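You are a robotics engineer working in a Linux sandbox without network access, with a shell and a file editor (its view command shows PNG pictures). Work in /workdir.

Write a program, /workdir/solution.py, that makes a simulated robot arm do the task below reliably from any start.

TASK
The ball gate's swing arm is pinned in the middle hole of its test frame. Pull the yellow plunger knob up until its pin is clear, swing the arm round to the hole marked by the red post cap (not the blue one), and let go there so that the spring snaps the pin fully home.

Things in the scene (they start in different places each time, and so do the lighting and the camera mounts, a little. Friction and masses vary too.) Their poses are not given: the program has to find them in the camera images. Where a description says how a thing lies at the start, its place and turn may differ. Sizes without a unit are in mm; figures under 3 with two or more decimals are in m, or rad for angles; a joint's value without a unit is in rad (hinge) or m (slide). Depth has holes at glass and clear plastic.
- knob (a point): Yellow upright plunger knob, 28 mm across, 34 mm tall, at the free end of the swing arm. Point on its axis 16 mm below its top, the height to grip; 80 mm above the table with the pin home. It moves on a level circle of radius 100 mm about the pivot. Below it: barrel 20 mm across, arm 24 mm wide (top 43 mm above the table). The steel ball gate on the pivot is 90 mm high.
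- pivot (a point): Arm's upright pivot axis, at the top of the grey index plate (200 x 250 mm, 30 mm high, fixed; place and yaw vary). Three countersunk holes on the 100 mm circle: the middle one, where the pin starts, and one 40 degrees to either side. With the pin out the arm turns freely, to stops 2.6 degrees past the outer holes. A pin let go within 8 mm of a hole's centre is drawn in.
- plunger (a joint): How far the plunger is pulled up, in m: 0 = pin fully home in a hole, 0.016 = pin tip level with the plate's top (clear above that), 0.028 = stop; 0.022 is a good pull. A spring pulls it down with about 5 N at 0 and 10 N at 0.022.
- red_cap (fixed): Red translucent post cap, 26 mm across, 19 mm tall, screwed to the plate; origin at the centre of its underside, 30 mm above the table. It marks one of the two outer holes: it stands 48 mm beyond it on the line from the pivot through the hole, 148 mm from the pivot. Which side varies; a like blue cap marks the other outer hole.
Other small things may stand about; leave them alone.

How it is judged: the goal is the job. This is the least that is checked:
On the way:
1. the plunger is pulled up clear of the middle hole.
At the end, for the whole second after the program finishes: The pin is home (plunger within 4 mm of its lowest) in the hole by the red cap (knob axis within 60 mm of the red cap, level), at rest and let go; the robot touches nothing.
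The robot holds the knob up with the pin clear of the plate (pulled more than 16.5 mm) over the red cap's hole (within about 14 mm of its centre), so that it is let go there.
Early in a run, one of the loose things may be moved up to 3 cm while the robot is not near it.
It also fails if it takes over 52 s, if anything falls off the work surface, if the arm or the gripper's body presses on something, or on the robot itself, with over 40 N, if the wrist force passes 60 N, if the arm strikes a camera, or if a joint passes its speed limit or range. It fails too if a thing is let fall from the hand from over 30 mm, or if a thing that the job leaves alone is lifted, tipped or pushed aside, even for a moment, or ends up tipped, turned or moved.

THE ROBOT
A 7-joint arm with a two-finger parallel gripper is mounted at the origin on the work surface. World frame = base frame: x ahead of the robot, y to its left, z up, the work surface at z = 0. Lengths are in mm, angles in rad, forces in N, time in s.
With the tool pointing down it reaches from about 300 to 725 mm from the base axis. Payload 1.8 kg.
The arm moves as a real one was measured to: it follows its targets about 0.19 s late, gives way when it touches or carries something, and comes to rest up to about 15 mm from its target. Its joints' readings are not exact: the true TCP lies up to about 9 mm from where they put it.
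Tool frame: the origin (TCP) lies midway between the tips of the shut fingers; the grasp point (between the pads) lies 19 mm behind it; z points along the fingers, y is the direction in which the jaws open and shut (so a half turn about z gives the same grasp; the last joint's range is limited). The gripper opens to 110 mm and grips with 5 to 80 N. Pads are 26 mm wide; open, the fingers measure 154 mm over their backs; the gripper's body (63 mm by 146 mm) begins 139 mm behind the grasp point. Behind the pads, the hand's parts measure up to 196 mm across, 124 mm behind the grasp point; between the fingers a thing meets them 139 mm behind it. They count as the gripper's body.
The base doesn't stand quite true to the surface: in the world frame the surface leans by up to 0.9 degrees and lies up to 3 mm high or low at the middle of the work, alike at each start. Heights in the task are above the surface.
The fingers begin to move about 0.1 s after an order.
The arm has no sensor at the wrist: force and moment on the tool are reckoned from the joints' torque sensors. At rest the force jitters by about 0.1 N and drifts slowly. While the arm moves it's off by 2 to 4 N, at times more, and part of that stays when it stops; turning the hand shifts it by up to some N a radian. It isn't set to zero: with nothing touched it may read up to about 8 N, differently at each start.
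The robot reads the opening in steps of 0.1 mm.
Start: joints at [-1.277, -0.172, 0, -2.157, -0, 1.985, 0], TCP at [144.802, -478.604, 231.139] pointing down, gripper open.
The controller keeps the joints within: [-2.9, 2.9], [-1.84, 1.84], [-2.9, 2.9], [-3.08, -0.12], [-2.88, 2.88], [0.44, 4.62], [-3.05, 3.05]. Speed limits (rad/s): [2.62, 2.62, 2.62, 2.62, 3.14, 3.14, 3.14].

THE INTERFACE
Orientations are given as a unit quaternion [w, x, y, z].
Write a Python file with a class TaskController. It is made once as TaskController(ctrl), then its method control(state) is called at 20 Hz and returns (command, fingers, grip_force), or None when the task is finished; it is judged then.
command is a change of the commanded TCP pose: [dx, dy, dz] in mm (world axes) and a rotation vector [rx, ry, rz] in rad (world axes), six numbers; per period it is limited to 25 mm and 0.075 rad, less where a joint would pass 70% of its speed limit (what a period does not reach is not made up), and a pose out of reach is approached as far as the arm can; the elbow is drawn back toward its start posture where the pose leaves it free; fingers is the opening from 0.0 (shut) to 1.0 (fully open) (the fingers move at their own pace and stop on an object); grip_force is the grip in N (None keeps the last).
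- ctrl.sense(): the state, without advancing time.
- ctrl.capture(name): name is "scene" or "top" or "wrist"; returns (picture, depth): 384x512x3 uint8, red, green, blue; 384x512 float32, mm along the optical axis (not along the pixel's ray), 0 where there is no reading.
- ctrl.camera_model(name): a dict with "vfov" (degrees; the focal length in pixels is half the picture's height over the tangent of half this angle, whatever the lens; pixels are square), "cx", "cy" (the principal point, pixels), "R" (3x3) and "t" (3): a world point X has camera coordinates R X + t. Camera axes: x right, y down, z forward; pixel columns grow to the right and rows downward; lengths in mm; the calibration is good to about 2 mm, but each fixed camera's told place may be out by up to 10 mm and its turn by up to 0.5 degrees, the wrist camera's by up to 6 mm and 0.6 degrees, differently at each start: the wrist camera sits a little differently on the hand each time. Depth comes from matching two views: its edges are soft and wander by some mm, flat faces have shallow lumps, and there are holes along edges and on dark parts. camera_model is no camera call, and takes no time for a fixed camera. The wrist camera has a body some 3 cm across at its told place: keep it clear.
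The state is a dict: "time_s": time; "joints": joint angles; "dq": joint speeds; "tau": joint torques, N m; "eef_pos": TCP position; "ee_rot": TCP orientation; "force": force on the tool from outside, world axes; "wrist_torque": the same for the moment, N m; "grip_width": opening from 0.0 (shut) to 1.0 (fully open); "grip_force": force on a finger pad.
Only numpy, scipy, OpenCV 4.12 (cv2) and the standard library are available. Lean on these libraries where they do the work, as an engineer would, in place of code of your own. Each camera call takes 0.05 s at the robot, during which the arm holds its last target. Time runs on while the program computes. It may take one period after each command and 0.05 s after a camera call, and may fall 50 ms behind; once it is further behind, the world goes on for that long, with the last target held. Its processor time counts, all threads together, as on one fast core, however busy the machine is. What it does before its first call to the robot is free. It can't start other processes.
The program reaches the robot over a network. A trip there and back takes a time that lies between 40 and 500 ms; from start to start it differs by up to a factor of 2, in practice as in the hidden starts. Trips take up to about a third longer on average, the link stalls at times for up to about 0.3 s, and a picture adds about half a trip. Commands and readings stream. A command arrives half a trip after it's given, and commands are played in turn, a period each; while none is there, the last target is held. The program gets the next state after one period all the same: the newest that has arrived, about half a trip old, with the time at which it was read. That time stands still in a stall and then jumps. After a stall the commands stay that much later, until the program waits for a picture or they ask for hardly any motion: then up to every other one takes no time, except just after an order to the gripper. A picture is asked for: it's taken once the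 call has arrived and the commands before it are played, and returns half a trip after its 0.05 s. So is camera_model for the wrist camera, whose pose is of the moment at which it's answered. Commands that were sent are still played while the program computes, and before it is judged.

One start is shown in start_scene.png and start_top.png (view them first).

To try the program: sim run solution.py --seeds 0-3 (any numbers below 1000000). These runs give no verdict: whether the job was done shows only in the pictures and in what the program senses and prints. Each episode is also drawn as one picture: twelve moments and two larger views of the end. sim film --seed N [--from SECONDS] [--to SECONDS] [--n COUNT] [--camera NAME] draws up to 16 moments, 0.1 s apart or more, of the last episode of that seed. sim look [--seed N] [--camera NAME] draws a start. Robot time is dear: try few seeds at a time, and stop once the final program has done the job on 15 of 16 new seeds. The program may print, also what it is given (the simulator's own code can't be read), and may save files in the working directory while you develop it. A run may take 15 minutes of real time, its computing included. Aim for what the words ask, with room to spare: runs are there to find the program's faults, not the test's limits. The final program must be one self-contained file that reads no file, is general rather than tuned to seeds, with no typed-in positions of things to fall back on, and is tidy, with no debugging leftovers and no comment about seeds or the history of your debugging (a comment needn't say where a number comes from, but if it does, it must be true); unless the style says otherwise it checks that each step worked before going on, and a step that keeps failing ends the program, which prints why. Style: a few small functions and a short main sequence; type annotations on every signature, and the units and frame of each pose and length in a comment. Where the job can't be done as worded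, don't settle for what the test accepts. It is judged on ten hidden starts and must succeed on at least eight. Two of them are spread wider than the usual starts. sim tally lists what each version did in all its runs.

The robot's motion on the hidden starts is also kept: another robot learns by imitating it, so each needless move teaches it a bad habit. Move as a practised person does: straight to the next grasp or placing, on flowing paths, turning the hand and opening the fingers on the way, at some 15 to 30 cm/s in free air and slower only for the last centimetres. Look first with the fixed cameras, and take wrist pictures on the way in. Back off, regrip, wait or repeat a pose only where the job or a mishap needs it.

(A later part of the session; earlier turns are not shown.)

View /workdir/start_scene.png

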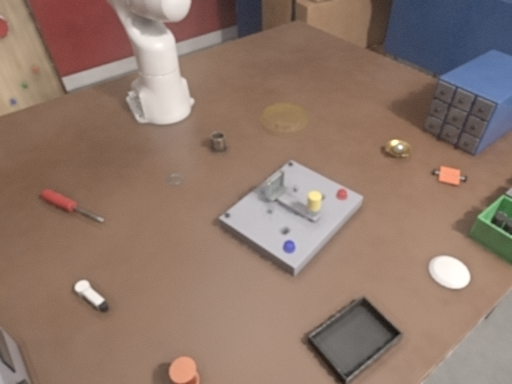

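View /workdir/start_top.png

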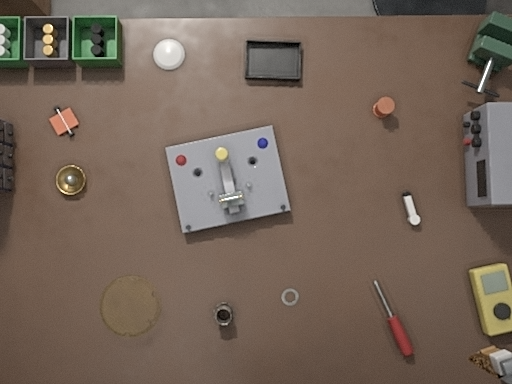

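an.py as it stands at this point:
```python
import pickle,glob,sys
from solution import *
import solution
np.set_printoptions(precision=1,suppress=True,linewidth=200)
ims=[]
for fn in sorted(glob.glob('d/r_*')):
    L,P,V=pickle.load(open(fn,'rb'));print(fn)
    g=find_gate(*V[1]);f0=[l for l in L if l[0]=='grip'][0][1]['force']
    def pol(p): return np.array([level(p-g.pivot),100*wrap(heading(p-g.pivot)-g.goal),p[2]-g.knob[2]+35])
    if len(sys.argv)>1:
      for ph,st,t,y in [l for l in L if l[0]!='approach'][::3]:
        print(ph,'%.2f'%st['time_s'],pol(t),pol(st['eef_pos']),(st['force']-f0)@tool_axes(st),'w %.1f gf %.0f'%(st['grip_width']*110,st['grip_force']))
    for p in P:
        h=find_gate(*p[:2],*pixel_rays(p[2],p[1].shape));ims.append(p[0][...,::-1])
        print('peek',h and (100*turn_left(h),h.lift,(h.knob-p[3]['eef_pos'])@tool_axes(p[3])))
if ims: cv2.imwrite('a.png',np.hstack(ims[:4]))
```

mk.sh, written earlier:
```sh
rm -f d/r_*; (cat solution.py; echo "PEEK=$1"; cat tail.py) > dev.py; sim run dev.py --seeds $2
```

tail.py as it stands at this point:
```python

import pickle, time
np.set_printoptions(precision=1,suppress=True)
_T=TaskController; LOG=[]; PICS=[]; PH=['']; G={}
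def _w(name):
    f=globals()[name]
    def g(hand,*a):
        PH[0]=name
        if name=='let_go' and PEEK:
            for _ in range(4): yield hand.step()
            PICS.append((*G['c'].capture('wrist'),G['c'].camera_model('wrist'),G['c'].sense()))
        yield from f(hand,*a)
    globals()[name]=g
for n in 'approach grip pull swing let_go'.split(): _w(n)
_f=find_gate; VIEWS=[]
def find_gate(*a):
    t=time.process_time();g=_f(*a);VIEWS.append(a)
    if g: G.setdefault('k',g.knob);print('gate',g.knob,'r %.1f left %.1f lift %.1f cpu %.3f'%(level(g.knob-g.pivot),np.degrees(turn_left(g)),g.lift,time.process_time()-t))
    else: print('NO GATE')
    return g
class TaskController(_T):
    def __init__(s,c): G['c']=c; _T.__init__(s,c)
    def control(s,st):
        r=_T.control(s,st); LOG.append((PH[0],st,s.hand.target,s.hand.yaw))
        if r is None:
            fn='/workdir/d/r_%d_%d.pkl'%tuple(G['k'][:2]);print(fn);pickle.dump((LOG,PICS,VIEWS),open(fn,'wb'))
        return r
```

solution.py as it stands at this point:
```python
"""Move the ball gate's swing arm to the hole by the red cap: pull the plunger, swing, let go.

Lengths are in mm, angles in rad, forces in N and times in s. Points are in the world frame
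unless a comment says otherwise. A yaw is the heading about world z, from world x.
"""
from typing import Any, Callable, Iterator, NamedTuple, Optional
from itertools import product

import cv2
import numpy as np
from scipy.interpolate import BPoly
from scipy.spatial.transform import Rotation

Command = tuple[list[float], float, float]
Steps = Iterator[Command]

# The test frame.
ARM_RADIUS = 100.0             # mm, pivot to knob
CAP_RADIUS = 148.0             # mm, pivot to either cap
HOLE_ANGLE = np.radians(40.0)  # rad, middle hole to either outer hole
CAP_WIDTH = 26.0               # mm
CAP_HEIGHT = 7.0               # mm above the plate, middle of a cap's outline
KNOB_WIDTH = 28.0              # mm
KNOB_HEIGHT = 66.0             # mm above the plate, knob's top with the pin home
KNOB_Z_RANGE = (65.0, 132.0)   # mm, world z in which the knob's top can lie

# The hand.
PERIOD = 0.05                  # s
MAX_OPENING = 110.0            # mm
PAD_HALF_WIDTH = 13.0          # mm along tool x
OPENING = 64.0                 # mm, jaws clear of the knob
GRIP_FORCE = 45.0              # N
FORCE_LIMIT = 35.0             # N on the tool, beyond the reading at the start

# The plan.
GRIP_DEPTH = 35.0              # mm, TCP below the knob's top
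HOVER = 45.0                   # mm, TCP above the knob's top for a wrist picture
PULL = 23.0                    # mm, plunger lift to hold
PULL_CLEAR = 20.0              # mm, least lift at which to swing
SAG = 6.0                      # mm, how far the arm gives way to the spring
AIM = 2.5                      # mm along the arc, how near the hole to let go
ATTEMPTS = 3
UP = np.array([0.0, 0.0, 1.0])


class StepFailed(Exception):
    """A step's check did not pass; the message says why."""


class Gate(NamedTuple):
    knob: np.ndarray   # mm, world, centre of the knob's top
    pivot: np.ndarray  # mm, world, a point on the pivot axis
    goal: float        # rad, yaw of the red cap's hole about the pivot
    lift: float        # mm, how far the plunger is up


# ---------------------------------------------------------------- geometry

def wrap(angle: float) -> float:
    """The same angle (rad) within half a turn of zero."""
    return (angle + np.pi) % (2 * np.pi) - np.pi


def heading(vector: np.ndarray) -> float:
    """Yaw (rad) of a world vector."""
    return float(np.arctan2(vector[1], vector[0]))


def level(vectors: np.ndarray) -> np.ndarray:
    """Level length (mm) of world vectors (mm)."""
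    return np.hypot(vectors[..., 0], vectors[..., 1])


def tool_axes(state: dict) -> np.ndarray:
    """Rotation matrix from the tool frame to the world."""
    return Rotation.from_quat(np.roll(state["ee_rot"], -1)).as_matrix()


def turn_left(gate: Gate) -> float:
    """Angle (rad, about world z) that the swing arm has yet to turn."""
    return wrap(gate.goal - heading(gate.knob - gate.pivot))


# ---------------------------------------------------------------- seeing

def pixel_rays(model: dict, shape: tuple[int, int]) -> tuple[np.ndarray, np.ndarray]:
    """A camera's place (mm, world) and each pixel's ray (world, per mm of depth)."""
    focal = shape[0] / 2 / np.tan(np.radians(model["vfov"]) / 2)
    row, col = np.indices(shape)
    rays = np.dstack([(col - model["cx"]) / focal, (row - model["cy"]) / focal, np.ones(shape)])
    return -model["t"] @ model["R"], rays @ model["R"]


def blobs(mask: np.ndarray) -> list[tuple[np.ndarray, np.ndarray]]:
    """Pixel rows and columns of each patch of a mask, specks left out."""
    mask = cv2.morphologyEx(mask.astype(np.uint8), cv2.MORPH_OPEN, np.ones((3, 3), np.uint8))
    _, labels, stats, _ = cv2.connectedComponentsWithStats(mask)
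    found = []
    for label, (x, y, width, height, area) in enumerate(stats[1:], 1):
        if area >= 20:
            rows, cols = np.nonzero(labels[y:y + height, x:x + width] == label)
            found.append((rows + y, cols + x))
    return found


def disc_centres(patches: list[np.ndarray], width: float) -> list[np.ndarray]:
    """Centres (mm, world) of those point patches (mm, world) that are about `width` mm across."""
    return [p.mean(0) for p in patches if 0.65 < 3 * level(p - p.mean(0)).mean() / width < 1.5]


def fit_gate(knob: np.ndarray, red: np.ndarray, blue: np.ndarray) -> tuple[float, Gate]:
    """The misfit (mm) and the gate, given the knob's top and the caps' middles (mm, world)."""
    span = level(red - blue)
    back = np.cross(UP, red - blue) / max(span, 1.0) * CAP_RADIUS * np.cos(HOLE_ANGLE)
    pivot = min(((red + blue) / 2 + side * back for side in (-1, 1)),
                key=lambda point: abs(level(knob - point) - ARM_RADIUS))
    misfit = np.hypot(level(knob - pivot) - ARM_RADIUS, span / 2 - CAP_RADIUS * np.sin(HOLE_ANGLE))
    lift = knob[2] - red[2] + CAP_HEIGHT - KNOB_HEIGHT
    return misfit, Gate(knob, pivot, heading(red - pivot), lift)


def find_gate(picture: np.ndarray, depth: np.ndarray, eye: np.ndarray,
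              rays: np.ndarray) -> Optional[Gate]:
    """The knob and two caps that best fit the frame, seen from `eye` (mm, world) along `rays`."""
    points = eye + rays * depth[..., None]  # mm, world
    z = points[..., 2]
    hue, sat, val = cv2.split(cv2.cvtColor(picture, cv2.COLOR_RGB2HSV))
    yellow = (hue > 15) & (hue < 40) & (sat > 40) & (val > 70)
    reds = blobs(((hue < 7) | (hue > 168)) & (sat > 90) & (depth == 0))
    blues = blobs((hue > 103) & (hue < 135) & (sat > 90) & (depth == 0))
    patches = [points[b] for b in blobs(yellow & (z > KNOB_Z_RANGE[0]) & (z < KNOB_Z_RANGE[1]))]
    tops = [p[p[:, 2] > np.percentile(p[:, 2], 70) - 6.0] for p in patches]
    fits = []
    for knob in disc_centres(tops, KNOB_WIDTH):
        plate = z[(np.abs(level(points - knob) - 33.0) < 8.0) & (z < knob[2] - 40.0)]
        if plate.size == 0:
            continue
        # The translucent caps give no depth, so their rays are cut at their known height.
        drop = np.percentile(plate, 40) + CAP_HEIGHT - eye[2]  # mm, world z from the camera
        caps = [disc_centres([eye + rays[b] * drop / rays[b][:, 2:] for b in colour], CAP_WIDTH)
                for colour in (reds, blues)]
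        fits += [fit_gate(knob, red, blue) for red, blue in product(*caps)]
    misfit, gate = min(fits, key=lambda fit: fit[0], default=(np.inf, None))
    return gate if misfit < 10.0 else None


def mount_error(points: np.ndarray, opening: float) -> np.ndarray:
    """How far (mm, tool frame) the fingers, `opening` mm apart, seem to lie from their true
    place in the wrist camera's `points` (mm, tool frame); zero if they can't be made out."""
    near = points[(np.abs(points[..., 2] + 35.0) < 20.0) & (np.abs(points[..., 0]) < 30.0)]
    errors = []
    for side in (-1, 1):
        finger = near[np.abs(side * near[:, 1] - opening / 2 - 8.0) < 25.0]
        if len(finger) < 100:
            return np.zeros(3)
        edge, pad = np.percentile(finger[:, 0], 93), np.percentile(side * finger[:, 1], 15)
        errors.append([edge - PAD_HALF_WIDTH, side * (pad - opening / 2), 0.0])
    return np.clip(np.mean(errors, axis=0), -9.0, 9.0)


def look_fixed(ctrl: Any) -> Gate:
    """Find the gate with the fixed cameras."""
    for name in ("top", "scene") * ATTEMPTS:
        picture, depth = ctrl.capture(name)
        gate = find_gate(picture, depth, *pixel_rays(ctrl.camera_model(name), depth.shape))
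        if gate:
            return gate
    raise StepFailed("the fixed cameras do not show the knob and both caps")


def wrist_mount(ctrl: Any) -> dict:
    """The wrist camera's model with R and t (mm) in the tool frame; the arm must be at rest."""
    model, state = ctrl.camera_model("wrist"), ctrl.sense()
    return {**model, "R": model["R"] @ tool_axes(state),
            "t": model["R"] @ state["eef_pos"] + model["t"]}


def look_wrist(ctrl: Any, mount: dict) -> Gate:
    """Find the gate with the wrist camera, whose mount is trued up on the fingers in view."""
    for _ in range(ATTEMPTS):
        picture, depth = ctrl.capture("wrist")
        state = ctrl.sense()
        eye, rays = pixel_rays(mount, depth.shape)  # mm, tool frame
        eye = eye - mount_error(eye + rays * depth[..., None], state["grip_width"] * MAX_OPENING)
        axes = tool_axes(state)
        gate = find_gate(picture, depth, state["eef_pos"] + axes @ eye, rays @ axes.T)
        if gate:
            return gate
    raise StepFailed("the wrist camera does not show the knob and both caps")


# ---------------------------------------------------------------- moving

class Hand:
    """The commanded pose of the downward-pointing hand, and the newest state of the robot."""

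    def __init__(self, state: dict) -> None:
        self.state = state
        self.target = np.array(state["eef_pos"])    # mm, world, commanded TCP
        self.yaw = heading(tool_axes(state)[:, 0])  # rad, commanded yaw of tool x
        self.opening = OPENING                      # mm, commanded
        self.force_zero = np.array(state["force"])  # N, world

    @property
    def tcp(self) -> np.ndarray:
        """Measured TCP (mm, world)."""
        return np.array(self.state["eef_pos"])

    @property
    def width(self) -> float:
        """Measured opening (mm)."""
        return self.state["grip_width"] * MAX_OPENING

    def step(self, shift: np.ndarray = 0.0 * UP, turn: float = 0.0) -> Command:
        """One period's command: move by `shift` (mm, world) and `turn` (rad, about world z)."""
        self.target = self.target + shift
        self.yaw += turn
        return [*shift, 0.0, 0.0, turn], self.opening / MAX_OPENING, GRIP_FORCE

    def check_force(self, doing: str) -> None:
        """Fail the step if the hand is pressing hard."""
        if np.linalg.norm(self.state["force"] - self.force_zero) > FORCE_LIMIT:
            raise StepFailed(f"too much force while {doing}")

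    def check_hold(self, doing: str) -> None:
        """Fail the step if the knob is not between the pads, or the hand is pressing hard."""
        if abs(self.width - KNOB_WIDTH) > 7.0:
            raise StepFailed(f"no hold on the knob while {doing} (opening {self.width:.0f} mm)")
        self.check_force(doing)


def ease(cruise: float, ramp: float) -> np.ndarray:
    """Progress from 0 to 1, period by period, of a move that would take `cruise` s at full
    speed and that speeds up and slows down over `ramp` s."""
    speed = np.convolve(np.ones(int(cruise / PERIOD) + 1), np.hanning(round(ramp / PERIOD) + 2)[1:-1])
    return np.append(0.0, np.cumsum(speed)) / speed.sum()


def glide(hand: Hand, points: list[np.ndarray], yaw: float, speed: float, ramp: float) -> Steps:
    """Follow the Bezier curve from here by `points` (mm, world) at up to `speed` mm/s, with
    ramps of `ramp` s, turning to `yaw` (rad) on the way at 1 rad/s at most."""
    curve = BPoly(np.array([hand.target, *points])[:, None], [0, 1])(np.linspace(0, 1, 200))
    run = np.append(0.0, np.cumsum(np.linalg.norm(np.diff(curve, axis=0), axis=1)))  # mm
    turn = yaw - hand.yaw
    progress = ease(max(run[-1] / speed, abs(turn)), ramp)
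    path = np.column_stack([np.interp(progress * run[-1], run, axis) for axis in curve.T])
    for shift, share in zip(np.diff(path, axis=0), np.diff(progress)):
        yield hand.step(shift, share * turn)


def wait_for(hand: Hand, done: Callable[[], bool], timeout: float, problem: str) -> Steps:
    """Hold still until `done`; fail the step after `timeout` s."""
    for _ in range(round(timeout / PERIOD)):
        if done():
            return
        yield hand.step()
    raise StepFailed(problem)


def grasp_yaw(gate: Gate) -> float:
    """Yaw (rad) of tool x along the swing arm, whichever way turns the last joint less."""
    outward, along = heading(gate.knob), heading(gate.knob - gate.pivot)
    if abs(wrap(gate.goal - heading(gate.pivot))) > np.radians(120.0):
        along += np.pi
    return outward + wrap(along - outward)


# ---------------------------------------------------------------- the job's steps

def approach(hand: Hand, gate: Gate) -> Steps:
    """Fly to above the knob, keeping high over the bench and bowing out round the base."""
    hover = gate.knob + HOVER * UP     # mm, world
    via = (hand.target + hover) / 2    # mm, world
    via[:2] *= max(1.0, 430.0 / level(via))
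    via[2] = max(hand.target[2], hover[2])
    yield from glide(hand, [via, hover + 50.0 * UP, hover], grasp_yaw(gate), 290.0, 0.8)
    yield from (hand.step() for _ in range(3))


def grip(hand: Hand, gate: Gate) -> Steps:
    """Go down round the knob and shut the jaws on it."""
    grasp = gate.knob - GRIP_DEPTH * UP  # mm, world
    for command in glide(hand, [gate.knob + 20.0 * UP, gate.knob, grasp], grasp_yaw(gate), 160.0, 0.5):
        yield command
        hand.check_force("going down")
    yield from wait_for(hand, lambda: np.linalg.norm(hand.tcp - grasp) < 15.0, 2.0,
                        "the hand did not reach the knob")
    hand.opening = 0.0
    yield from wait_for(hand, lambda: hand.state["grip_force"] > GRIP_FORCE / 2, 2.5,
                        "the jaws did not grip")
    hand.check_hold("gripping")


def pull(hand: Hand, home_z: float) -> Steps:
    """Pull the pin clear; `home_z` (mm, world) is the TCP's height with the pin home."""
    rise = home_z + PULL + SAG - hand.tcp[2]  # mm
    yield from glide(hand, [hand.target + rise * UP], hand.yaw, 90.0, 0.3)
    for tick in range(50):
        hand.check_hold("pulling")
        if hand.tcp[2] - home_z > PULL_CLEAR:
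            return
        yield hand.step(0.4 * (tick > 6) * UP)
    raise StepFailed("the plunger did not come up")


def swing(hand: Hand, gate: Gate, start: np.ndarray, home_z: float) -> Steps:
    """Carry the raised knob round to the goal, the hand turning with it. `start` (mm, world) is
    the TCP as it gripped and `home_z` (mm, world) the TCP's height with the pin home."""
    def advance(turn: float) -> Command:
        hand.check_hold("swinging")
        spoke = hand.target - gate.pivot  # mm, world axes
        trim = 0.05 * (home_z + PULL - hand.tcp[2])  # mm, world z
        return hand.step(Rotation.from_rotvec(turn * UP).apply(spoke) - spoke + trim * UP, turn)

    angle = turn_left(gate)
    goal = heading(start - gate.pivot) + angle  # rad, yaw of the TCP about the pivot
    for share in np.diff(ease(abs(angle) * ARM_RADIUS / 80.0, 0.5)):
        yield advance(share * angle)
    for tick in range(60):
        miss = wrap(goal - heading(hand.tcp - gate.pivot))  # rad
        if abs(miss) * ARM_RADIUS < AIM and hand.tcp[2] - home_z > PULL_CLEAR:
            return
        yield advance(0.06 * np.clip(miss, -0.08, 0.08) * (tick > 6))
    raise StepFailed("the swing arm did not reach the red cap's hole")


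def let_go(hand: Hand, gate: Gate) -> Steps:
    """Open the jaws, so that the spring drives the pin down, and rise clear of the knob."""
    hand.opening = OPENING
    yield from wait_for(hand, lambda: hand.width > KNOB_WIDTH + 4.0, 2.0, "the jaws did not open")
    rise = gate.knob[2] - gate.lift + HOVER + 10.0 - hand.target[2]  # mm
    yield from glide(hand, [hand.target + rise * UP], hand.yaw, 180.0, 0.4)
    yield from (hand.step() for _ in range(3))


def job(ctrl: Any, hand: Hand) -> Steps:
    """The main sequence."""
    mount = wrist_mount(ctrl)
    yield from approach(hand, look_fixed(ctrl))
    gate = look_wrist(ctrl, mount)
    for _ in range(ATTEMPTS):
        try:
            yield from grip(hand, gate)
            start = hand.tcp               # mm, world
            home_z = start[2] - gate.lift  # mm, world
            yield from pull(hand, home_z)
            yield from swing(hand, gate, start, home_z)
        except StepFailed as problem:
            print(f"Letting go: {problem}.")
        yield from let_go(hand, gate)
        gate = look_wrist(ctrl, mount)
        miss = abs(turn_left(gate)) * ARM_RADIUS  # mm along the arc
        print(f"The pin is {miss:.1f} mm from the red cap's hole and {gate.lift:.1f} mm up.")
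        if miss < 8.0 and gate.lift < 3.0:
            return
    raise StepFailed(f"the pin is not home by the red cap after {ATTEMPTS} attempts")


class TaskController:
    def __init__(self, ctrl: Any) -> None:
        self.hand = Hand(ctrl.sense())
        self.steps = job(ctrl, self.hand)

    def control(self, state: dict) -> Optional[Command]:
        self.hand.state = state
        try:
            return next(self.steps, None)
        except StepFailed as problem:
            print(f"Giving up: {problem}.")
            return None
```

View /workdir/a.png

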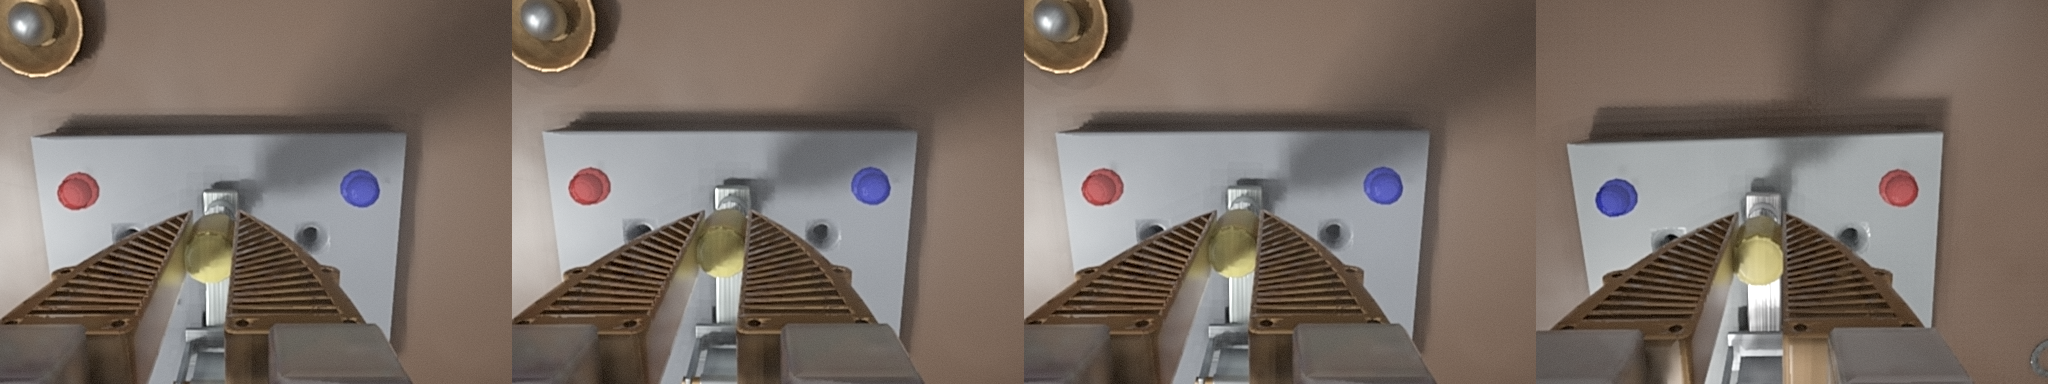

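```bash
cd /workdir; python3 - <<'E'
s=open('solution.py').read()
def R(a,b):
    global s
    assert a in s,a
    s=s.replace(a,b)
R("SAG = 6.0 ","SAG = 25.0");R("HOVER = 45.0","HOVER = 55.0");R("OPENING = 64.0","OPENING = 70.0");R("PULL_CLEAR = 20.0","PULL_CLEAR = 19.0")
R("hand.yaw, 90.0, 0.3","hand.yaw, 120.0, 0.3");R("0.4 * (tick > 6)","0.6 * (tick > 8)")
R("0.06 * np.clip(miss, -0.08, 0.08) * (tick > 6)","0.1 * np.clip(miss, -0.06, 0.06) * (tick > 7)")
R('''lambda: np.linalg.norm(hand.tcp - grasp) < 15.0, 2.0,
                        "the hand did not reach the knob")''','''lambda: hand.tcp[2] < gate.knob[2] - 6.0, 2.0,
                        "the fingers did not pass the knob's top")''')
R('''    yield from wait_for(hand, lambda: hand.width > KNOB_WIDTH + 4.0, 2.0, "the jaws did not open")
    rise = gate.knob[2] - gate.lift + HOVER + 10.0 - hand.target[2]  # mm
    yield from glide(hand, [hand.target + rise * UP], hand.yaw, 180.0, 0.4)
    yield from (hand.step() for _ in range(3))
''','''    yield from hold(hand, 0.15)
    rise = gate.knob[2] - gate.lift + HOVER - hand.target[2]  # mm
    yield from glide(hand, [hand.target + rise * UP], hand.yaw, 180.0, 0.3)
    yield from wait_for(hand, lambda: hand.width > KNOB_WIDTH + 10.0, 2.0, "the jaws did not open")
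''')
R("yield from (hand.step() for _ in range(3))","yield from hold(hand, 0.2)  # the arm catches up before the wrist picture")
R("def wait_for(",'''def hold(hand: Hand, duration: float) -> Steps:
    """Keep the target for `duration` s."""
    for _ in range(round(duration / PERIOD)):
        yield hand.step()


def wait_for(''')
open('solution.py','w').write(s)
E
sh mk.sh 1 1-3; python3 an.py v
```

```text
seed 1: ran (12.72 s)
  peaks (forces smoothed over 0.04 s; joint_speed as a share of its limit): {'wrist_N': 11.11, 'joint_speed': 0.22}
  printed:
    gate [499.5 222.   91.6] r 101.1 left 40.8 lift -2.8 cpu 0.012
    gate [514.2 209.  104.4] r 100.0 left 39.5 lift -0.6 cpu 0.012
    NO GATE
    NO GATE
    NO GATE
    Giving up: the wrist camera does not show the knob and both caps.
    /workdir/d/r_499_221.pkl
seed 2: ran (12.82 s)
  peaks (forces smoothed over 0.04 s; joint_speed as a share of its limit): {'wrist_N': 13.59, 'joint_speed': 0.25}
  printed:
    gate [674.5  14.6 100.1] r 101.9 left 40.3 lift -1.9 cpu 0.008
    gate [677.8   3.6 100.4] r 99.3 left 39.6 lift -0.8 cpu 0.012
    NO GATE
    NO GATE
    NO GATE
    Giving up: the wrist camera does not show the knob and both caps.
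    /workdir/d/r_674_14.pkl
seed 3: ran (11.91 s, 0.07 s of it while the program computed)
  peaks (forces smoothed over 0.04 s; joint_speed as a share of its limit): {'wrist_N': 10.87, 'joint_speed': 0.2}
  printed:
    gate [532.2 -72.6  99.2] r 100.8 left 39.2 lift -1.7 cpu 0.012
    gate [539.  -75.4 101.9] r 100.3 left 40.0 lift -0.3 cpu 0.008
    NO GATE
    NO GATE
    NO GATE
    Giving up: the wrist camera does not show the knob and both caps.
    /workdir/d/r_532_-72.pkl
seed 1 drawn, picture: /workdir/pics/film_15_1.png
seed 2 drawn, picture: /workdir/pics/film_15_2.png
seed 3 drawn, picture: /workdir/pics/film_15_3.png
3 run
d/r_499_221.pkl
grip 4.20 [ 98.2 -49.2  77.1] [ 93.6 -41.8  80.7] [0. 0. 0.] w 70.0 gf 0
grip 4.71 [ 98.2 -52.   73.9] [ 95.9 -45.4  76.6] [-0.9 -1.   0.8] w 70.0 gf 0
grip 4.85 [ 98.7 -60.3  61.4] [ 96.1 -45.   76.6] [-0.4 -0.9  0.1] w 70.0 gf 0
grip 5.00 [ 99.7 -66.9  40.9] [ 95.9 -45.5  76.5] [-1.  -0.8  0.1] w 70.0 gf 0
grip 5.13 [100.  -68.7  19.2] [ 95.2 -47.9  75.6] [ 0.6 -1.7 -1.6] w 70.0 gf 0
grip 5.28 [100.  -68.9   4.3] [ 96.1 -55.7  69. ] [ 0.4 -1.8 -1.2] w 70.0 gf 0
grip 5.46 [100.  -68.9   0.1] [ 98.9 -65.7  48.7] [ 0.1 -0.2 -1.8] w 70.0 gf 0
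grip 5.61 [100.  -68.9   0. ] [ 99.6 -68.4  24.7] [-0.1 -1.2 -0.1] w 70.0 gf 0
grip 5.74 [100.  -68.9   0. ] [ 99.3 -67.3   7.5] [-0.  -0.3 -1.1] w 70.0 gf 0
grip 5.91 [100.  -68.9   0. ] [ 99.4 -65.8  -0.8] [ 0.2 -1.  -0.2] w 70.0 gf 0
grip 6.05 [100.  -68.9   0. ] [ 99.7 -66.1  -1.1] [-0.4 -1.2 -1.2] w 34.6 gf 0
pull 6.19 [100.  -68.9   4.2] [ 99.8 -66.2  -1.2] [-1.3 -2.2 -2.5] w 24.7 gf 45
pull 6.33 [100.  -68.9  18.9] [ 99.8 -66.2  -1.2] [-1.4 -3.1 -2.6] w 24.7 gf 45
pull 6.51 [100.  -68.9  35.1] [ 99.8 -66.2  -1.2] [-1.1 -3.  -1.9] w 24.7 gf 45
pull 6.65 [100.  -68.9  47.1] [ 99.9 -66.3  -0.9] [-0.2 -3.4  4. ] w 24.7 gf 45
pull 6.80 [100.  -68.9  48.6] [100.  -66.5   1.5] [ 0.1 -2.6  6.3] w 24.7 gf 45
pull 6.95 [100.  -68.9  48.6] [ 99.7 -66.8  11.7] [ 0.9 -2.6  7.8] w 24.7 gf 45
swing 7.09 [100.  -68.5  48.7] [ 99.5 -67.   22.4] [-0.1 -1.6 10.3] w 24.7 gf 45
swing 7.25 [100.  -64.7  48.3] [ 99.4 -67.1  25.6] [-0.1 -2.1 11.6] w 24.7 gf 45
swing 7.41 [100.  -55.4  47.9] [ 99.3 -67.1  25.4] [ 0.4 -1.9 11.3] w 24.7 gf 45
swing 7.55 [100.  -44.   47.4] [ 99.5 -66.5  25.3] [-0.5 -2.3 11.1] w 24.7 gf 45
swing 7.70 [100.  -32.5  47. ] [ 99.7 -62.8  25.1] [ 0.4 -1.2 10.3] w 24.7 gf 45
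swing 7.86 [100.  -21.   46.7] [100.1 -54.   23.8] [-1.4 -1.4 10. ] w 24.7 gf 45
swing 8.01 [100.   -9.9  46.7] [100.6 -43.3  22.1] [ 0.2 -2.1  9.8] w 24.7 gf 45
swing 8.12 [100.   -2.2  46.7] [100.9 -34.7  22.2] [ 0.6 -2.9  9.6] w 24.7 gf 45
swing 8.31 [100.   -0.1  46.6] [101.5 -20.8  23.6] [ 0.5 -3.2 10.3] w 24.8 gf 45
swing 8.46 [100.   -0.   46.3] [102.   -9.8  24.9] [ 2.2 -4.6 10.3] w 24.8 gf 45
swing 8.60 [100.   -0.   45.8] [102.3  -2.5  26.2] [ 3.2 -4.3 10.4] w 24.8 gf 45
let_go 8.76 [100.   -0.   45.4] [102.4   1.   26.9] [ 3.3 -4.1 10.9] w 24.8 gf 45
let_go 8.88 [100.   -0.   45.4] [102.5   1.6  26.7] [ 3.4 -4.5 10. ] w 24.8 gf 45
let_go 9.63 [100.   -0.   45.4] [102.6   1.9  26. ] [ 3.4 -4.2 10. ] w 24.8 gf 45
let_go 9.78 [100.   -0.   51.3] [102.6   1.9  25.9] [ 3.3 -4.3  9.9] w 24.8 gf 45
let_go 9.93 [100.   -0.   71.8] [102.2   0.   28.6] [ 0.7 -4.1  1.3] w 50.7 gf 0
let_go 10.07 [100.   -0.   88.5] [101.6  -6.   37.9] [ 0.2 -2.4 -0.2] w 69.1 gf 0
let_go 10.24 [100.   -0.   90.6] [102.3  -9.4  48.1] [ 0.3 -2.9  2. ] w 70.0 gf 0
peek (0.8087340685095867, np.float64(25.747595492871483), array([ -3.1,  -6.5, -34.8]))
d/r_532_-72.pkl
grip 3.33 [ 93.2 -68.6  87.2] [ 85.1 -63.3  91.6] [0. 0. 0.] w 70.0 gf 0
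grip 3.84 [ 94.1 -68.7  82.8] [ 88.8 -65.2  86.9] [-0.5 -0.6  0.3] w 70.0 gf 0
grip 3.99 [ 97.  -69.2  67.1] [ 88.8 -64.8  87. ] [-0.2 -0.9  0.7] w 70.0 gf 0
grip 4.13 [ 99.5 -69.6  43.9] [ 88.8 -65.1  86.9] [-0.4 -0.6 -0.1] w 70.0 gf 0
grip 4.28 [100.3 -69.7  20.6] [ 90.2 -65.9  84.8] [-0.  -0.9 -0.8] w 70.0 gf 0
grip 4.43 [100.3 -69.8   4.6] [ 95.6 -66.8  72.4] [ 0.3  0.  -2.5] w 70.0 gf 0
grip 4.59 [100.3 -69.8   0.1] [ 98.9 -67.6  47.4] [ 2.   0.5 -1.9] w 70.0 gf 0
grip 4.74 [100.3 -69.8   0. ] [ 99.1 -67.5  21.6] [ 0.6 -1.1 -0.1] w 70.0 gf 0
grip 4.88 [100.3 -69.8   0. ] [ 98.3 -66.9   4.7] [ 0.7 -0.5 -0.2] w 70.0 gf 0
grip 5.03 [100.3 -69.8   0. ] [ 98.1 -66.6  -0.9] [ 0.8 -0.1  0.7] w 70.0 gf 0
grip 5.17 [100.3 -69.8   0. ] [ 98.5 -66.7  -1.1] [ 1.2 -0.4  0.6] w 31.4 gf 0
pull 5.33 [100.3 -69.8   4.2] [ 98.6 -66.7  -1.1] [ 0.5 -1.3 -1.6] w 24.7 gf 45
pull 5.47 [100.3 -69.8  18.8] [ 98.6 -66.7  -1.1] [ 0.5 -1.2 -1.4] w 24.7 gf 45
pull 5.63 [100.3 -69.8  34.9] [ 98.6 -66.7  -1.1] [ 1.  -1.5 -0.2] w 24.7 gf 45
pull 5.79 [100.3 -69.8  46.8] [ 98.8 -66.7  -0.7] [ 1.7 -1.9  5.3] w 24.7 gf 45
pull 5.94 [100.3 -69.8  48.3] [ 99.  -66.8   2.6] [ 0.4 -2.1  8.1] w 24.7 gf 45
pull 6.08 [100.3 -69.8  48.3] [ 98.9 -67.2  12.9] [ 0.4 -3.3  9.3] w 24.7 gf 45
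swing 6.24 [100.3 -69.4  48.3] [ 98.9 -67.5  23.5] [ 0.5 -1.4  8.6] w 24.7 gf 45
swing 6.39 [100.3 -65.6  47.8] [ 98.9 -67.6  25.3] [ 2.2 -2.  10.5] w 24.7 gf 45
swing 6.53 [100.3 -56.1  47.4] [ 98.9 -67.8  25.2] [ 2.1 -2.2 10.2] w 24.7 gf 45
swing 6.69 [100.3 -44.6  46.9] [ 98.8 -67.4  25.1] [ 2.  -1.2  9.2] w 24.7 gf 45
swing 6.84 [100.3 -32.9  46.5] [ 98.8 -63.5  25.3] [ 1.4 -0.2 11. ] w 24.7 gf 45
swing 6.99 [100.3 -21.3  46. ] [ 99.1 -54.2  25.7] [ 3.4  1.4 10.2] w 24.7 gf 45
swing 7.14 [100.3 -10.   45.4] [ 99.8 -42.9  25.6] [ 0.7  0.4 11.1] w 24.7 gf 45
swing 7.29 [100.3  -2.2  45. ] [100.3 -31.3  25.1] [-1.   1.  10.6] w 24.7 gf 45
swing 7.43 [100.3  -0.1  44.6] [100.8 -20.4  23.3] [-1.   0.8 10.5] w 24.7 gf 45
swing 7.59 [100.3   0.   44.7] [101.3  -9.6  21.5] [0.  1.8 9.1] w 24.7 gf 45
swing 7.72 [100.3   0.   44.7] [101.4  -4.6  21.7] [0.1 0.1 9.2] w 24.7 gf 45
swing 7.89 [100.3   0.   44.8] [101.6  -0.1  22.2] [ 0.1  0.6 10.3] w 24.7 gf 45
let_go 8.03 [100.3   0.3  44.7] [101.7   0.8  22.7] [0.5 0.4 9.7] w 24.7 gf 45
let_go 8.19 [100.3   0.3  44.7] [101.7   1.   22.7] [ 0.2  0.6 10.1] w 24.7 gf 45
let_go 8.92 [100.3   0.3  45.2] [101.7   1.3  22.5] [ 0.4 -0.1 10.4] w 24.7 gf 45
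let_go 9.07 [100.3   0.3  56.5] [101.7   1.3  22.5] [ 0.5 -0.3 10.3] w 25.4 gf 21
let_go 9.22 [100.3   0.3  78.5] [104.3  -1.7  30.3] [-0.6 -0.   0.2] w 65.2 gf 0
let_go 9.38 [100.3   0.3  89.9] [107.1  -5.2  41. ] [-0.4  0.1  2. ] w 69.8 gf 0
peek (3.6571422903989514, np.float64(21.959052205513814), array([  0.1,  -0.4, -34.9]))
d/r_674_14.pkl
grip 3.99 [ 94.  -58.5  89.5] [ 89.6 -51.9  92.9] [0. 0. 0.] w 70.0 gf 0
grip 4.54 [ 94.6 -59.8  85.5] [ 97.1 -57.4  87.4] [ 0.5 -1.  -1.4] w 70.0 gf 0
grip 4.69 [ 96.4 -63.7  70.9] [ 97.1 -57.3  87.4] [ 0.6 -1.1 -1.5] w 70.0 gf 0
grip 4.85 [ 98.3 -67.4  49.2] [ 97.2 -58.7  86.9] [ 0.9 -1.2 -1.1] w 70.0 gf 0
grip 4.99 [ 99.1 -68.9  26.6] [ 97.3 -61.8  85.3] [ 0.  -1.3 -1.1] w 70.0 gf 0
grip 5.14 [ 99.3 -69.1   8.1] [ 96.3 -66.7  77.5] [-0.4  0.7 -1.7] w 70.0 gf 0
grip 5.29 [ 99.3 -69.1   0.6] [ 98.1 -70.7  60.2] [-1.1 -0.7 -0.8] w 70.0 gf 0
grip 5.43 [ 99.3 -69.1   0. ] [ 99.7 -72.7  37.3] [-1.1  0.2 -1.1] w 70.0 gf 0
grip 5.58 [ 99.3 -69.1   0. ] [ 99.5 -73.   14.2] [-1.6  0.3  0.3] w 70.0 gf 0
grip 5.74 [ 99.3 -69.1   0. ] [ 98.7 -72.5   0.5] [-0.   1.2 -0.3] w 70.0 gf 0
grip 5.89 [ 99.3 -69.1   0. ] [ 98.8 -71.9  -1.4] [-0.7  1.  -1.9] w 61.0 gf 0
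pull 6.04 [ 99.3 -69.1   1.5] [ 99.1 -63.7  -1.6] [0.9 1.5 0.8] w 24.7 gf 45
pull 6.19 [ 99.3 -69.1  13.6] [ 99.5 -65.8  -1.6] [-4.3 -1.1 -2.3] w 24.7 gf 45
pull 6.34 [ 99.3 -69.1  29.8] [ 99.4 -65.8  -1.6] [-3.1 -0.7 -1.9] w 24.7 gf 45
pull 6.49 [ 99.3 -69.1  44.5] [ 99.4 -65.8  -1.5] [-2.5 -0.8  1.3] w 24.7 gf 45
pull 6.64 [ 99.3 -69.1  48.8] [ 99.5 -65.8  -0.9] [-2.2 -1.4  6.1] w 24.7 gf 45
pull 6.79 [ 99.3 -69.1  48.8] [ 99.4 -66.1   5.1] [-0.5 -0.7  8.8] w 24.7 gf 45
pull 6.93 [ 99.3 -69.1  48.8] [ 99.3 -66.8  17.4] [-1.9 -1.2  9.9] w 24.7 gf 45
swing 7.08 [ 99.3 -68.1  48.6] [ 99.3 -67.1  25.1] [-1.6  0.  11.2] w 24.7 gf 45
swing 7.24 [ 99.3 -62.4  48.2] [ 99.2 -67.2  25.3] [-1.1 -0.5 11.6] w 24.7 gf 45
swing 7.39 [ 99.3 -51.8  47.7] [ 99.1 -67.3  25.1] [-1.  -1.1 11.2] w 24.7 gf 45
swing 7.53 [ 99.3 -40.3  47.3] [ 99.1 -67.   25. ] [-0.  -0.8 11.1] w 24.7 gf 45
swing 7.67 [ 99.3 -28.8  46.8] [ 99.2 -63.2  25.9] [ 2.  -0.4 12.8] w 24.7 gf 45
swing 7.82 [ 99.3 -17.3  46.2] [ 99.5 -54.8  27.3] [ 3.1 -1.1 15.9] w 24.7 gf 45
swing 7.99 [99.3 -6.7 45.4] [100.3 -40.9  27.3] [ 3.5  0.3 11.1] w 24.7 gf 45
swing 8.13 [99.3 -1.  44.6] [101.  -29.5  27.6] [ 1.8 -0.1 11.3] w 24.7 gf 45
swing 8.28 [99.3 -0.  43.9] [102.1 -18.4  27.2] [-0.8 -0.1 10.6] w 24.7 gf 45
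swing 8.43 [99.3 -0.  43.3] [102.9  -7.4  25.6] [ 0.7  0.2 10.7] w 24.7 gf 45
let_go 8.60 [99.3 -0.  43.1] [103.5   0.7  23.7] [-1.3 -0.5 10.9] w 24.7 gf 45
let_go 8.74 [99.3 -0.  43.1] [103.6   2.9  23.1] [-1.1 -0.7 10.7] w 24.7 gf 45
let_go 9.53 [99.3 -0.  43.1] [103.6   3.8  22.4] [-0.1 -0.8 10.2] w 24.7 gf 45
let_go 9.62 [99.3 -0.  49.3] [103.6   3.8  22.4] [ 0.  -0.9 10.2] w 24.7 gf 45
let_go 9.79 [99.3 -0.  70.9] [103.7   3.9  22.8] [-3.1 -1.4  3.2] w 33.9 gf 0
let_go 9.97 [99.3 -0.  88.5] [106.   -1.1  33.8] [-1.8 -0.3  0.9] w 68.6 gf 0
let_go 10.10 [99.3 -0.  90.8] [107.3  -4.   40.6] [-0.8 -0.7  1.9] w 69.9 gf 0
peek (3.0429585120832936, np.float64(22.2230221414909), array([ -7.9,  -0.7, -35.2]))
```

```bash
cd /workdir; cat > v5.py <<'E'
import pickle,glob,cv2,numpy as np
r=[]
for fn in sorted(glob.glob('d/r_*'))[:4]:
    L,P,V=pickle.load(open(fn,'rb'));r.append(np.vstack([(P[0] if P else V[1])[0],V[2][0]])[...,::-1])
cv2.imwrite('a.png',np.hstack(r))
E
python3 v5.py
```

View /workdir/a.png

View /workdir/pics/film_15_2.png

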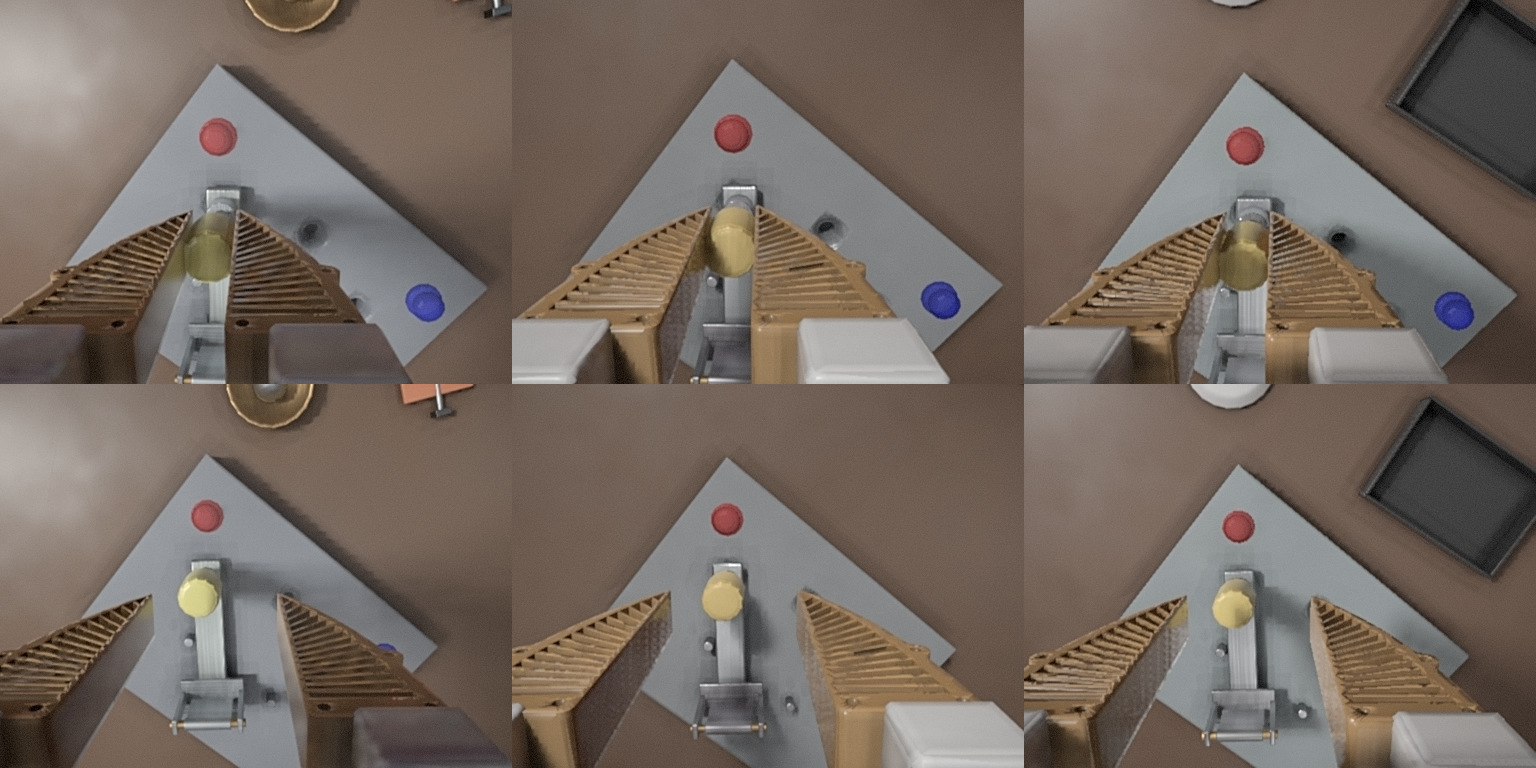

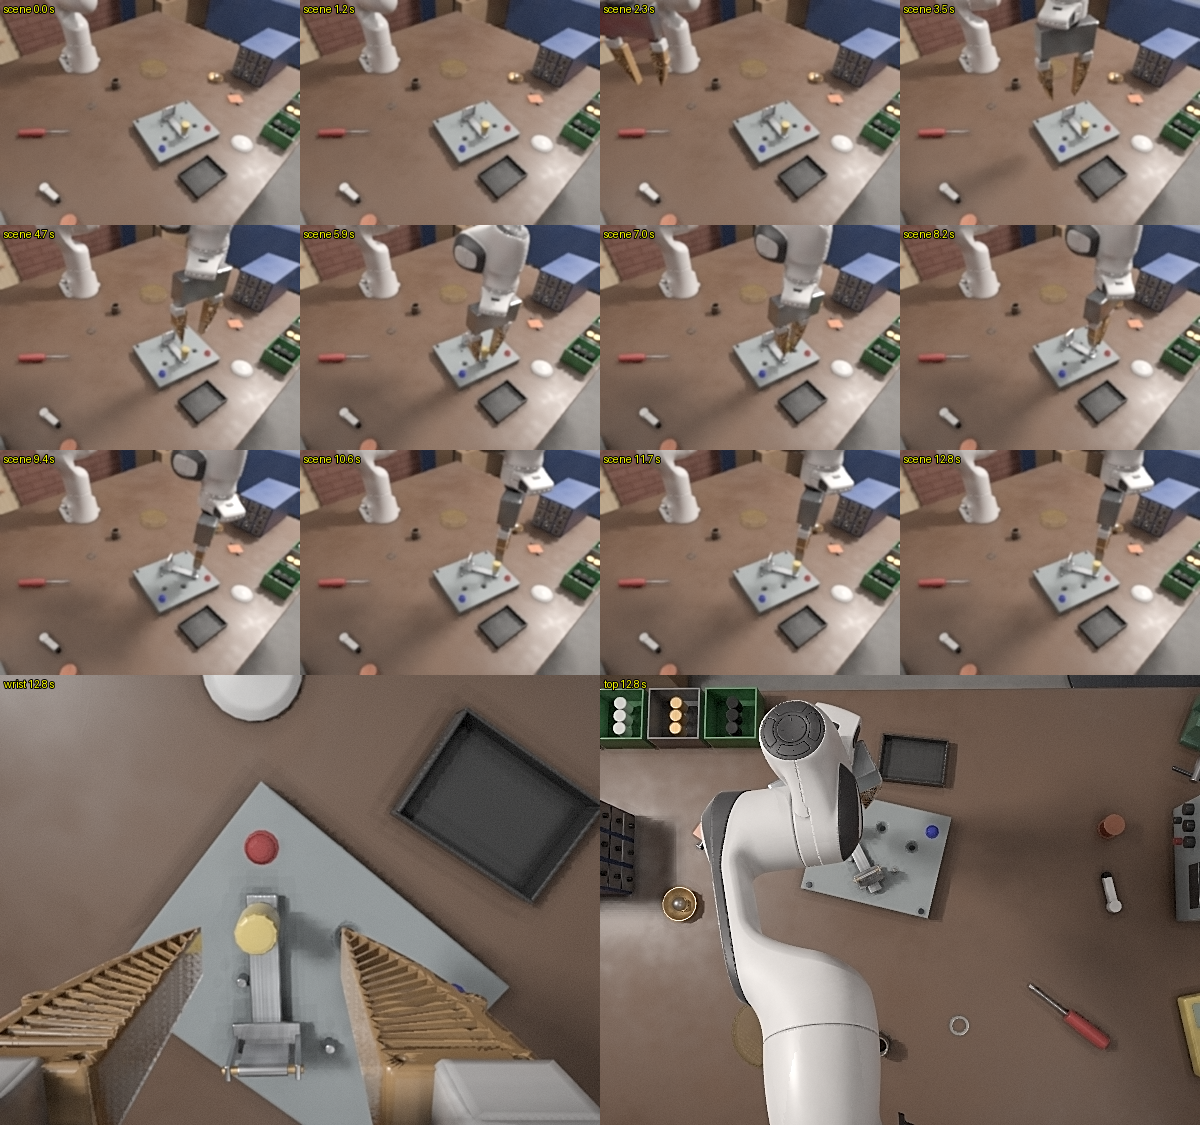

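```bash
cd /workdir; python3 - <<'E'
s=open('solution.py').read()
def R(a,b):
    global s
    assert a in s,a
    s=s.replace(a,b)
a=s.index("def fit_gate");b=s.index("    points = eye + rays")
s=s[:a]+'''def gate_fits(knob: np.ndarray, red: np.ndarray, blues: list[np.ndarray],
              goal: Optional[float]) -> Iterator[tuple[float, Gate]]:
    """Each gate, with its misfit (mm), that a knob's top and the caps' middles (mm, world) allow.
    A `goal` yaw (rad) from an earlier look stands in, as second best, for a hidden blue cap."""
    pivots = []  # (pivot, the caps' misfit), mm, world
    for blue, side in product(blues, (-1, 1)):
        span = max(level(red - blue), 1.0)
        back = side * np.cross(UP, red - blue) / span * CAP_RADIUS * np.cos(HOLE_ANGLE)
        pivots.append(((red + blue) / 2 + back, span / 2 - CAP_RADIUS * np.sin(HOLE_ANGLE)))
    if goal is not None:
        pivots.append((red - CAP_RADIUS * np.array([np.cos(goal), np.sin(goal), 0.0]), 4.0))
    lift = knob[2] - red[2] + CAP_HEIGHT - KNOB_HEIGHT  # mm
    for pivot, cap_misfit in pivots:
        misfit = np.hypot(level(knob - pivot) - ARM_RADIUS, cap_misfit)
        yield misfit, Gate(knob, pivot, heading(red - pivot), lift)


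def find_gate(picture: np.ndarray, depth: np.ndarray, eye: np.ndarray, rays: np.ndarray,
              goal: Optional[float] = None) -> Optional[Gate]:
    """The gate that best fits a view from `eye` (mm, world) along `rays` (world), if any does.
    `goal` (rad) is the yaw of the red cap's hole, if known from an earlier look."""
'''+s[b:]
R('''        caps = [disc_centres([eye + rays[b] * drop / rays[b][:, 2:] for b in colour], CAP_WIDTH)
                for colour in (reds, blues)]
        fits += [fit_gate(knob, red, blue) for red, blue in product(*caps)]
''','''        red_caps, blue_caps = (
            disc_centres([eye + rays[b] * drop / rays[b][:, 2:] for b in colour], CAP_WIDTH)
            for colour in (reds, blues))
        fits += [fit for red in red_caps for fit in gate_fits(knob, red, blue_caps, goal)]
''')
R('''mount: dict) -> Gate:
    """Find the gate with the wrist camera, whose mount is trued up on the fingers in view."""''','''mount: dict, earlier: Gate) -> Gate:
    """Find the gate anew with the wrist camera, its mount trued up on the fingers in view."""''')
R("rays @ axes.T)","rays @ axes.T, earlier.goal)")
R("the wrist camera does not show the knob and both caps","the wrist camera does not show the knob and the red cap")
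R("SAG = 25.0","SAG = 22.0")
R("AIM = 2.5                      # mm along the arc, how near the hole to let go","OVERSWING = 0.012              # rad, aim a little past the hole, short of the stop\nAIM = 2.5                      # mm along the arc, how near the aim to let go")
R('''    angle = turn_left(gate)
    goal = heading(start - gate.pivot) + angle  # rad, yaw of the TCP about the pivot
''','''    left = turn_left(gate)  # rad
    goal = heading(start - gate.pivot) + left + np.sign(left) * OVERSWING  # rad, about the pivot
    angle = wrap(goal - heading(hand.target - gate.pivot))  # rad
''')
R('''    yield from approach(hand, look_fixed(ctrl))
    gate = look_wrist(ctrl, mount)
    for _ in range(ATTEMPTS):
''','''    gate = look_fixed(ctrl)
    yield from approach(hand, gate)
    for _ in range(ATTEMPTS):
        gate = look_wrist(ctrl, mount, gate)
''')
a=s.index("        gate = look_wrist(ctrl, mount)\n");b=s.index('    raise StepFailed(f"the pin is not')
s=s[:a]+'''        if is_done(look_wrist(ctrl, mount, gate)):
            return
'''+s[b:]
R('def job(','''def is_done(gate: Gate) -> bool:
    """Whether the pin is home in the red cap's hole; prints where it is."""
    miss = abs(turn_left(gate)) * ARM_RADIUS  # mm along the arc
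    print(f"The pin is {miss:.1f} mm from the red cap's hole and {gate.lift:.1f} mm up.")
    return miss < 8.0 and gate.lift < 3.0


def job(''')
R("from typing import Any, Callable, Iterator, NamedTuple, Optional\nfrom itertools import product","from itertools import product\nfrom typing import Any, Callable, Iterator, NamedTuple, Optional")
open('solution.py','w').write(s)
E
cat >> an.py <<'E'
for fn in sorted(glob.glob('d/r_*')):
    L,P,V=pickle.load(open(fn,'rb'));g=find_gate(*V[1])
    ph=lambda n:[l[1] for l in L if l[0]==n]
    s0=ph('pull')[0]['eef_pos'];hold=[s for s in ph('swing')[4:]+ph('let_go') if s['grip_force']>40]
    z=[s['eef_pos'][2]-s0[2] for s in hold];e=hold[-1]['eef_pos'];tl=turn_left(g)
    print(fn,'yaw %.0f'%np.degrees(heading(g.knob-g.pivot)),'knob in tool',(g.knob-s0)@tool_axes(ph('pull')[0]),'lift min/max/end %.1f %.1f %.1f'%(min(z),max(z),z[-1]),'past %.1f'%(100*np.sign(tl)*wrap(heading(e-g.pivot)-heading(s0-g.pivot)-tl)),[len(ph(n)) for n in 'approach grip pull swing let_go'.split()])
E
sh mk.sh 1 4-7; python3 an.py
```

```text
seed 4: ran (12.32 s)
  peaks (forces smoothed over 0.04 s; joint_speed as a share of its limit): {'wrist_N': 10.89, 'joint_speed': 0.24}
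  printed:
    gate [600.9  20.1  87.7] r 100.2 left -39.5 lift -2.2 cpu 0.012
    gate [613.9  11.6  96.1] r 99.9 left -39.5 lift -0.6 cpu 0.012
    gate [557.9 -32.  108.8] r 100.9 left 1.1 lift -0.7 cpu 0.012
    The pin is 2.0 mm from the red cap's hole and -0.7 mm up.
    /workdir/d/r_600_20.pkl
seed 5: ran (11.67 s)
  peaks (forces smoothed over 0.04 s; joint_speed as a share of its limit): {'wrist_N': 11.06, 'joint_speed': 0.21}
  printed:
    gate [509.5 144.9  93.6] r 96.6 left 40.3 lift -1.8 cpu 0.018
    gate [520.8 139.8 100.5] r 99.7 left 40.2 lift -0.4 cpu 0.012
    gate [514.6 211.1 115.1] r 99.5 left -0.5 lift -0.6 cpu 0.008
    The pin is 0.8 mm from the red cap's hole and -0.6 mm up.
    /workdir/d/r_509_144.pkl
seed 6: ran (13.04 s)
  peaks (forces smoothed over 0.04 s; joint_speed as a share of its limit): {'wrist_N': 10.79, 'joint_speed': 0.25}
  printed:
    gate [645.1  54.   94.6] r 101.9 left 40.4 lift -2.5 cpu 0.012
    gate [655.7  49.1 107.1] r 100.3 left 38.8 lift -0.6 cpu 0.012
    gate [604.8 101.9 122.9] r 100.4 left -1.1 lift -0.5 cpu 0.008
    The pin is 1.9 mm from the red cap's hole and -0.5 mm up.
    /workdir/d/r_645_54.pkl
seed 7: ran (13.2 s)
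  peaks (forces smoothed over 0.04 s; joint_speed as a share of its limit): {'wrist_N': 10.93, 'joint_speed': 0.26}
  printed:
    gate [608.5 147.   93.2] r 98.2 left -39.0 lift -2.9 cpu 0.016
    gate [623.7 143.7 105.6] r 99.8 left -39.4 lift -0.6 cpu 0.012
    gate [586.3  83.8 122.8] r 100.3 left 1.1 lift -0.6 cpu 0.008
    The pin is 2.0 mm from the red cap's hole and -0.6 mm up.
    /workdir/d/r_608_147.pkl
seed 4 drawn, picture: /workdir/pics/film_19_4.png
seed 5 drawn, picture: /workdir/pics/film_19_5.png
seed 6 drawn, picture: /workdir/pics/film_19_6.png
seed 7 drawn, picture: /workdir/pics/film_19_7.png
4 run
d/r_509_144.pkl
peek (-0.06009801123276759, np.float64(23.4810462468122), array([  4.1,  -0.9, -34.8]))
d/r_600_20.pkl
peek (-2.660580766576448, np.float64(26.494117898748883), array([  1.9,  -1.6, -36.2]))
d/r_608_147.pkl
peek (-2.802256224481603, np.float64(25.872047047413716), array([ -3.5,  -3.1, -34.7]))
d/r_645_54.pkl
peek (0.7031136156705919, np.float64(22.658629705121854), array([  7.4,  -1. , -34. ]))
d/r_509_144.pkl yaw -14 knob in tool [  1.5   0.8 -36.1] lift min/max/end 24.0 28.5 25.5 past 2.1 [71, 30, 19, 33, 19]
d/r_600_20.pkl yaw -32 knob in tool [  1.7   0.9 -36.8] lift min/max/end 21.2 26.8 26.2 past 0.8 [67, 33, 20, 34, 19]
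d/r_608_147.pkl yaw -9 knob in tool [  0.2   2.  -36.2] lift min/max/end 20.4 26.0 25.5 past 1.8 [74, 34, 21, 33, 18]
d/r_645_54.pkl yaw 25 knob in tool [  0.2   1.5 -37.3] lift min/max/end 21.5 26.7 25.6 past 2.0 [71, 34, 21, 35, 19]
```

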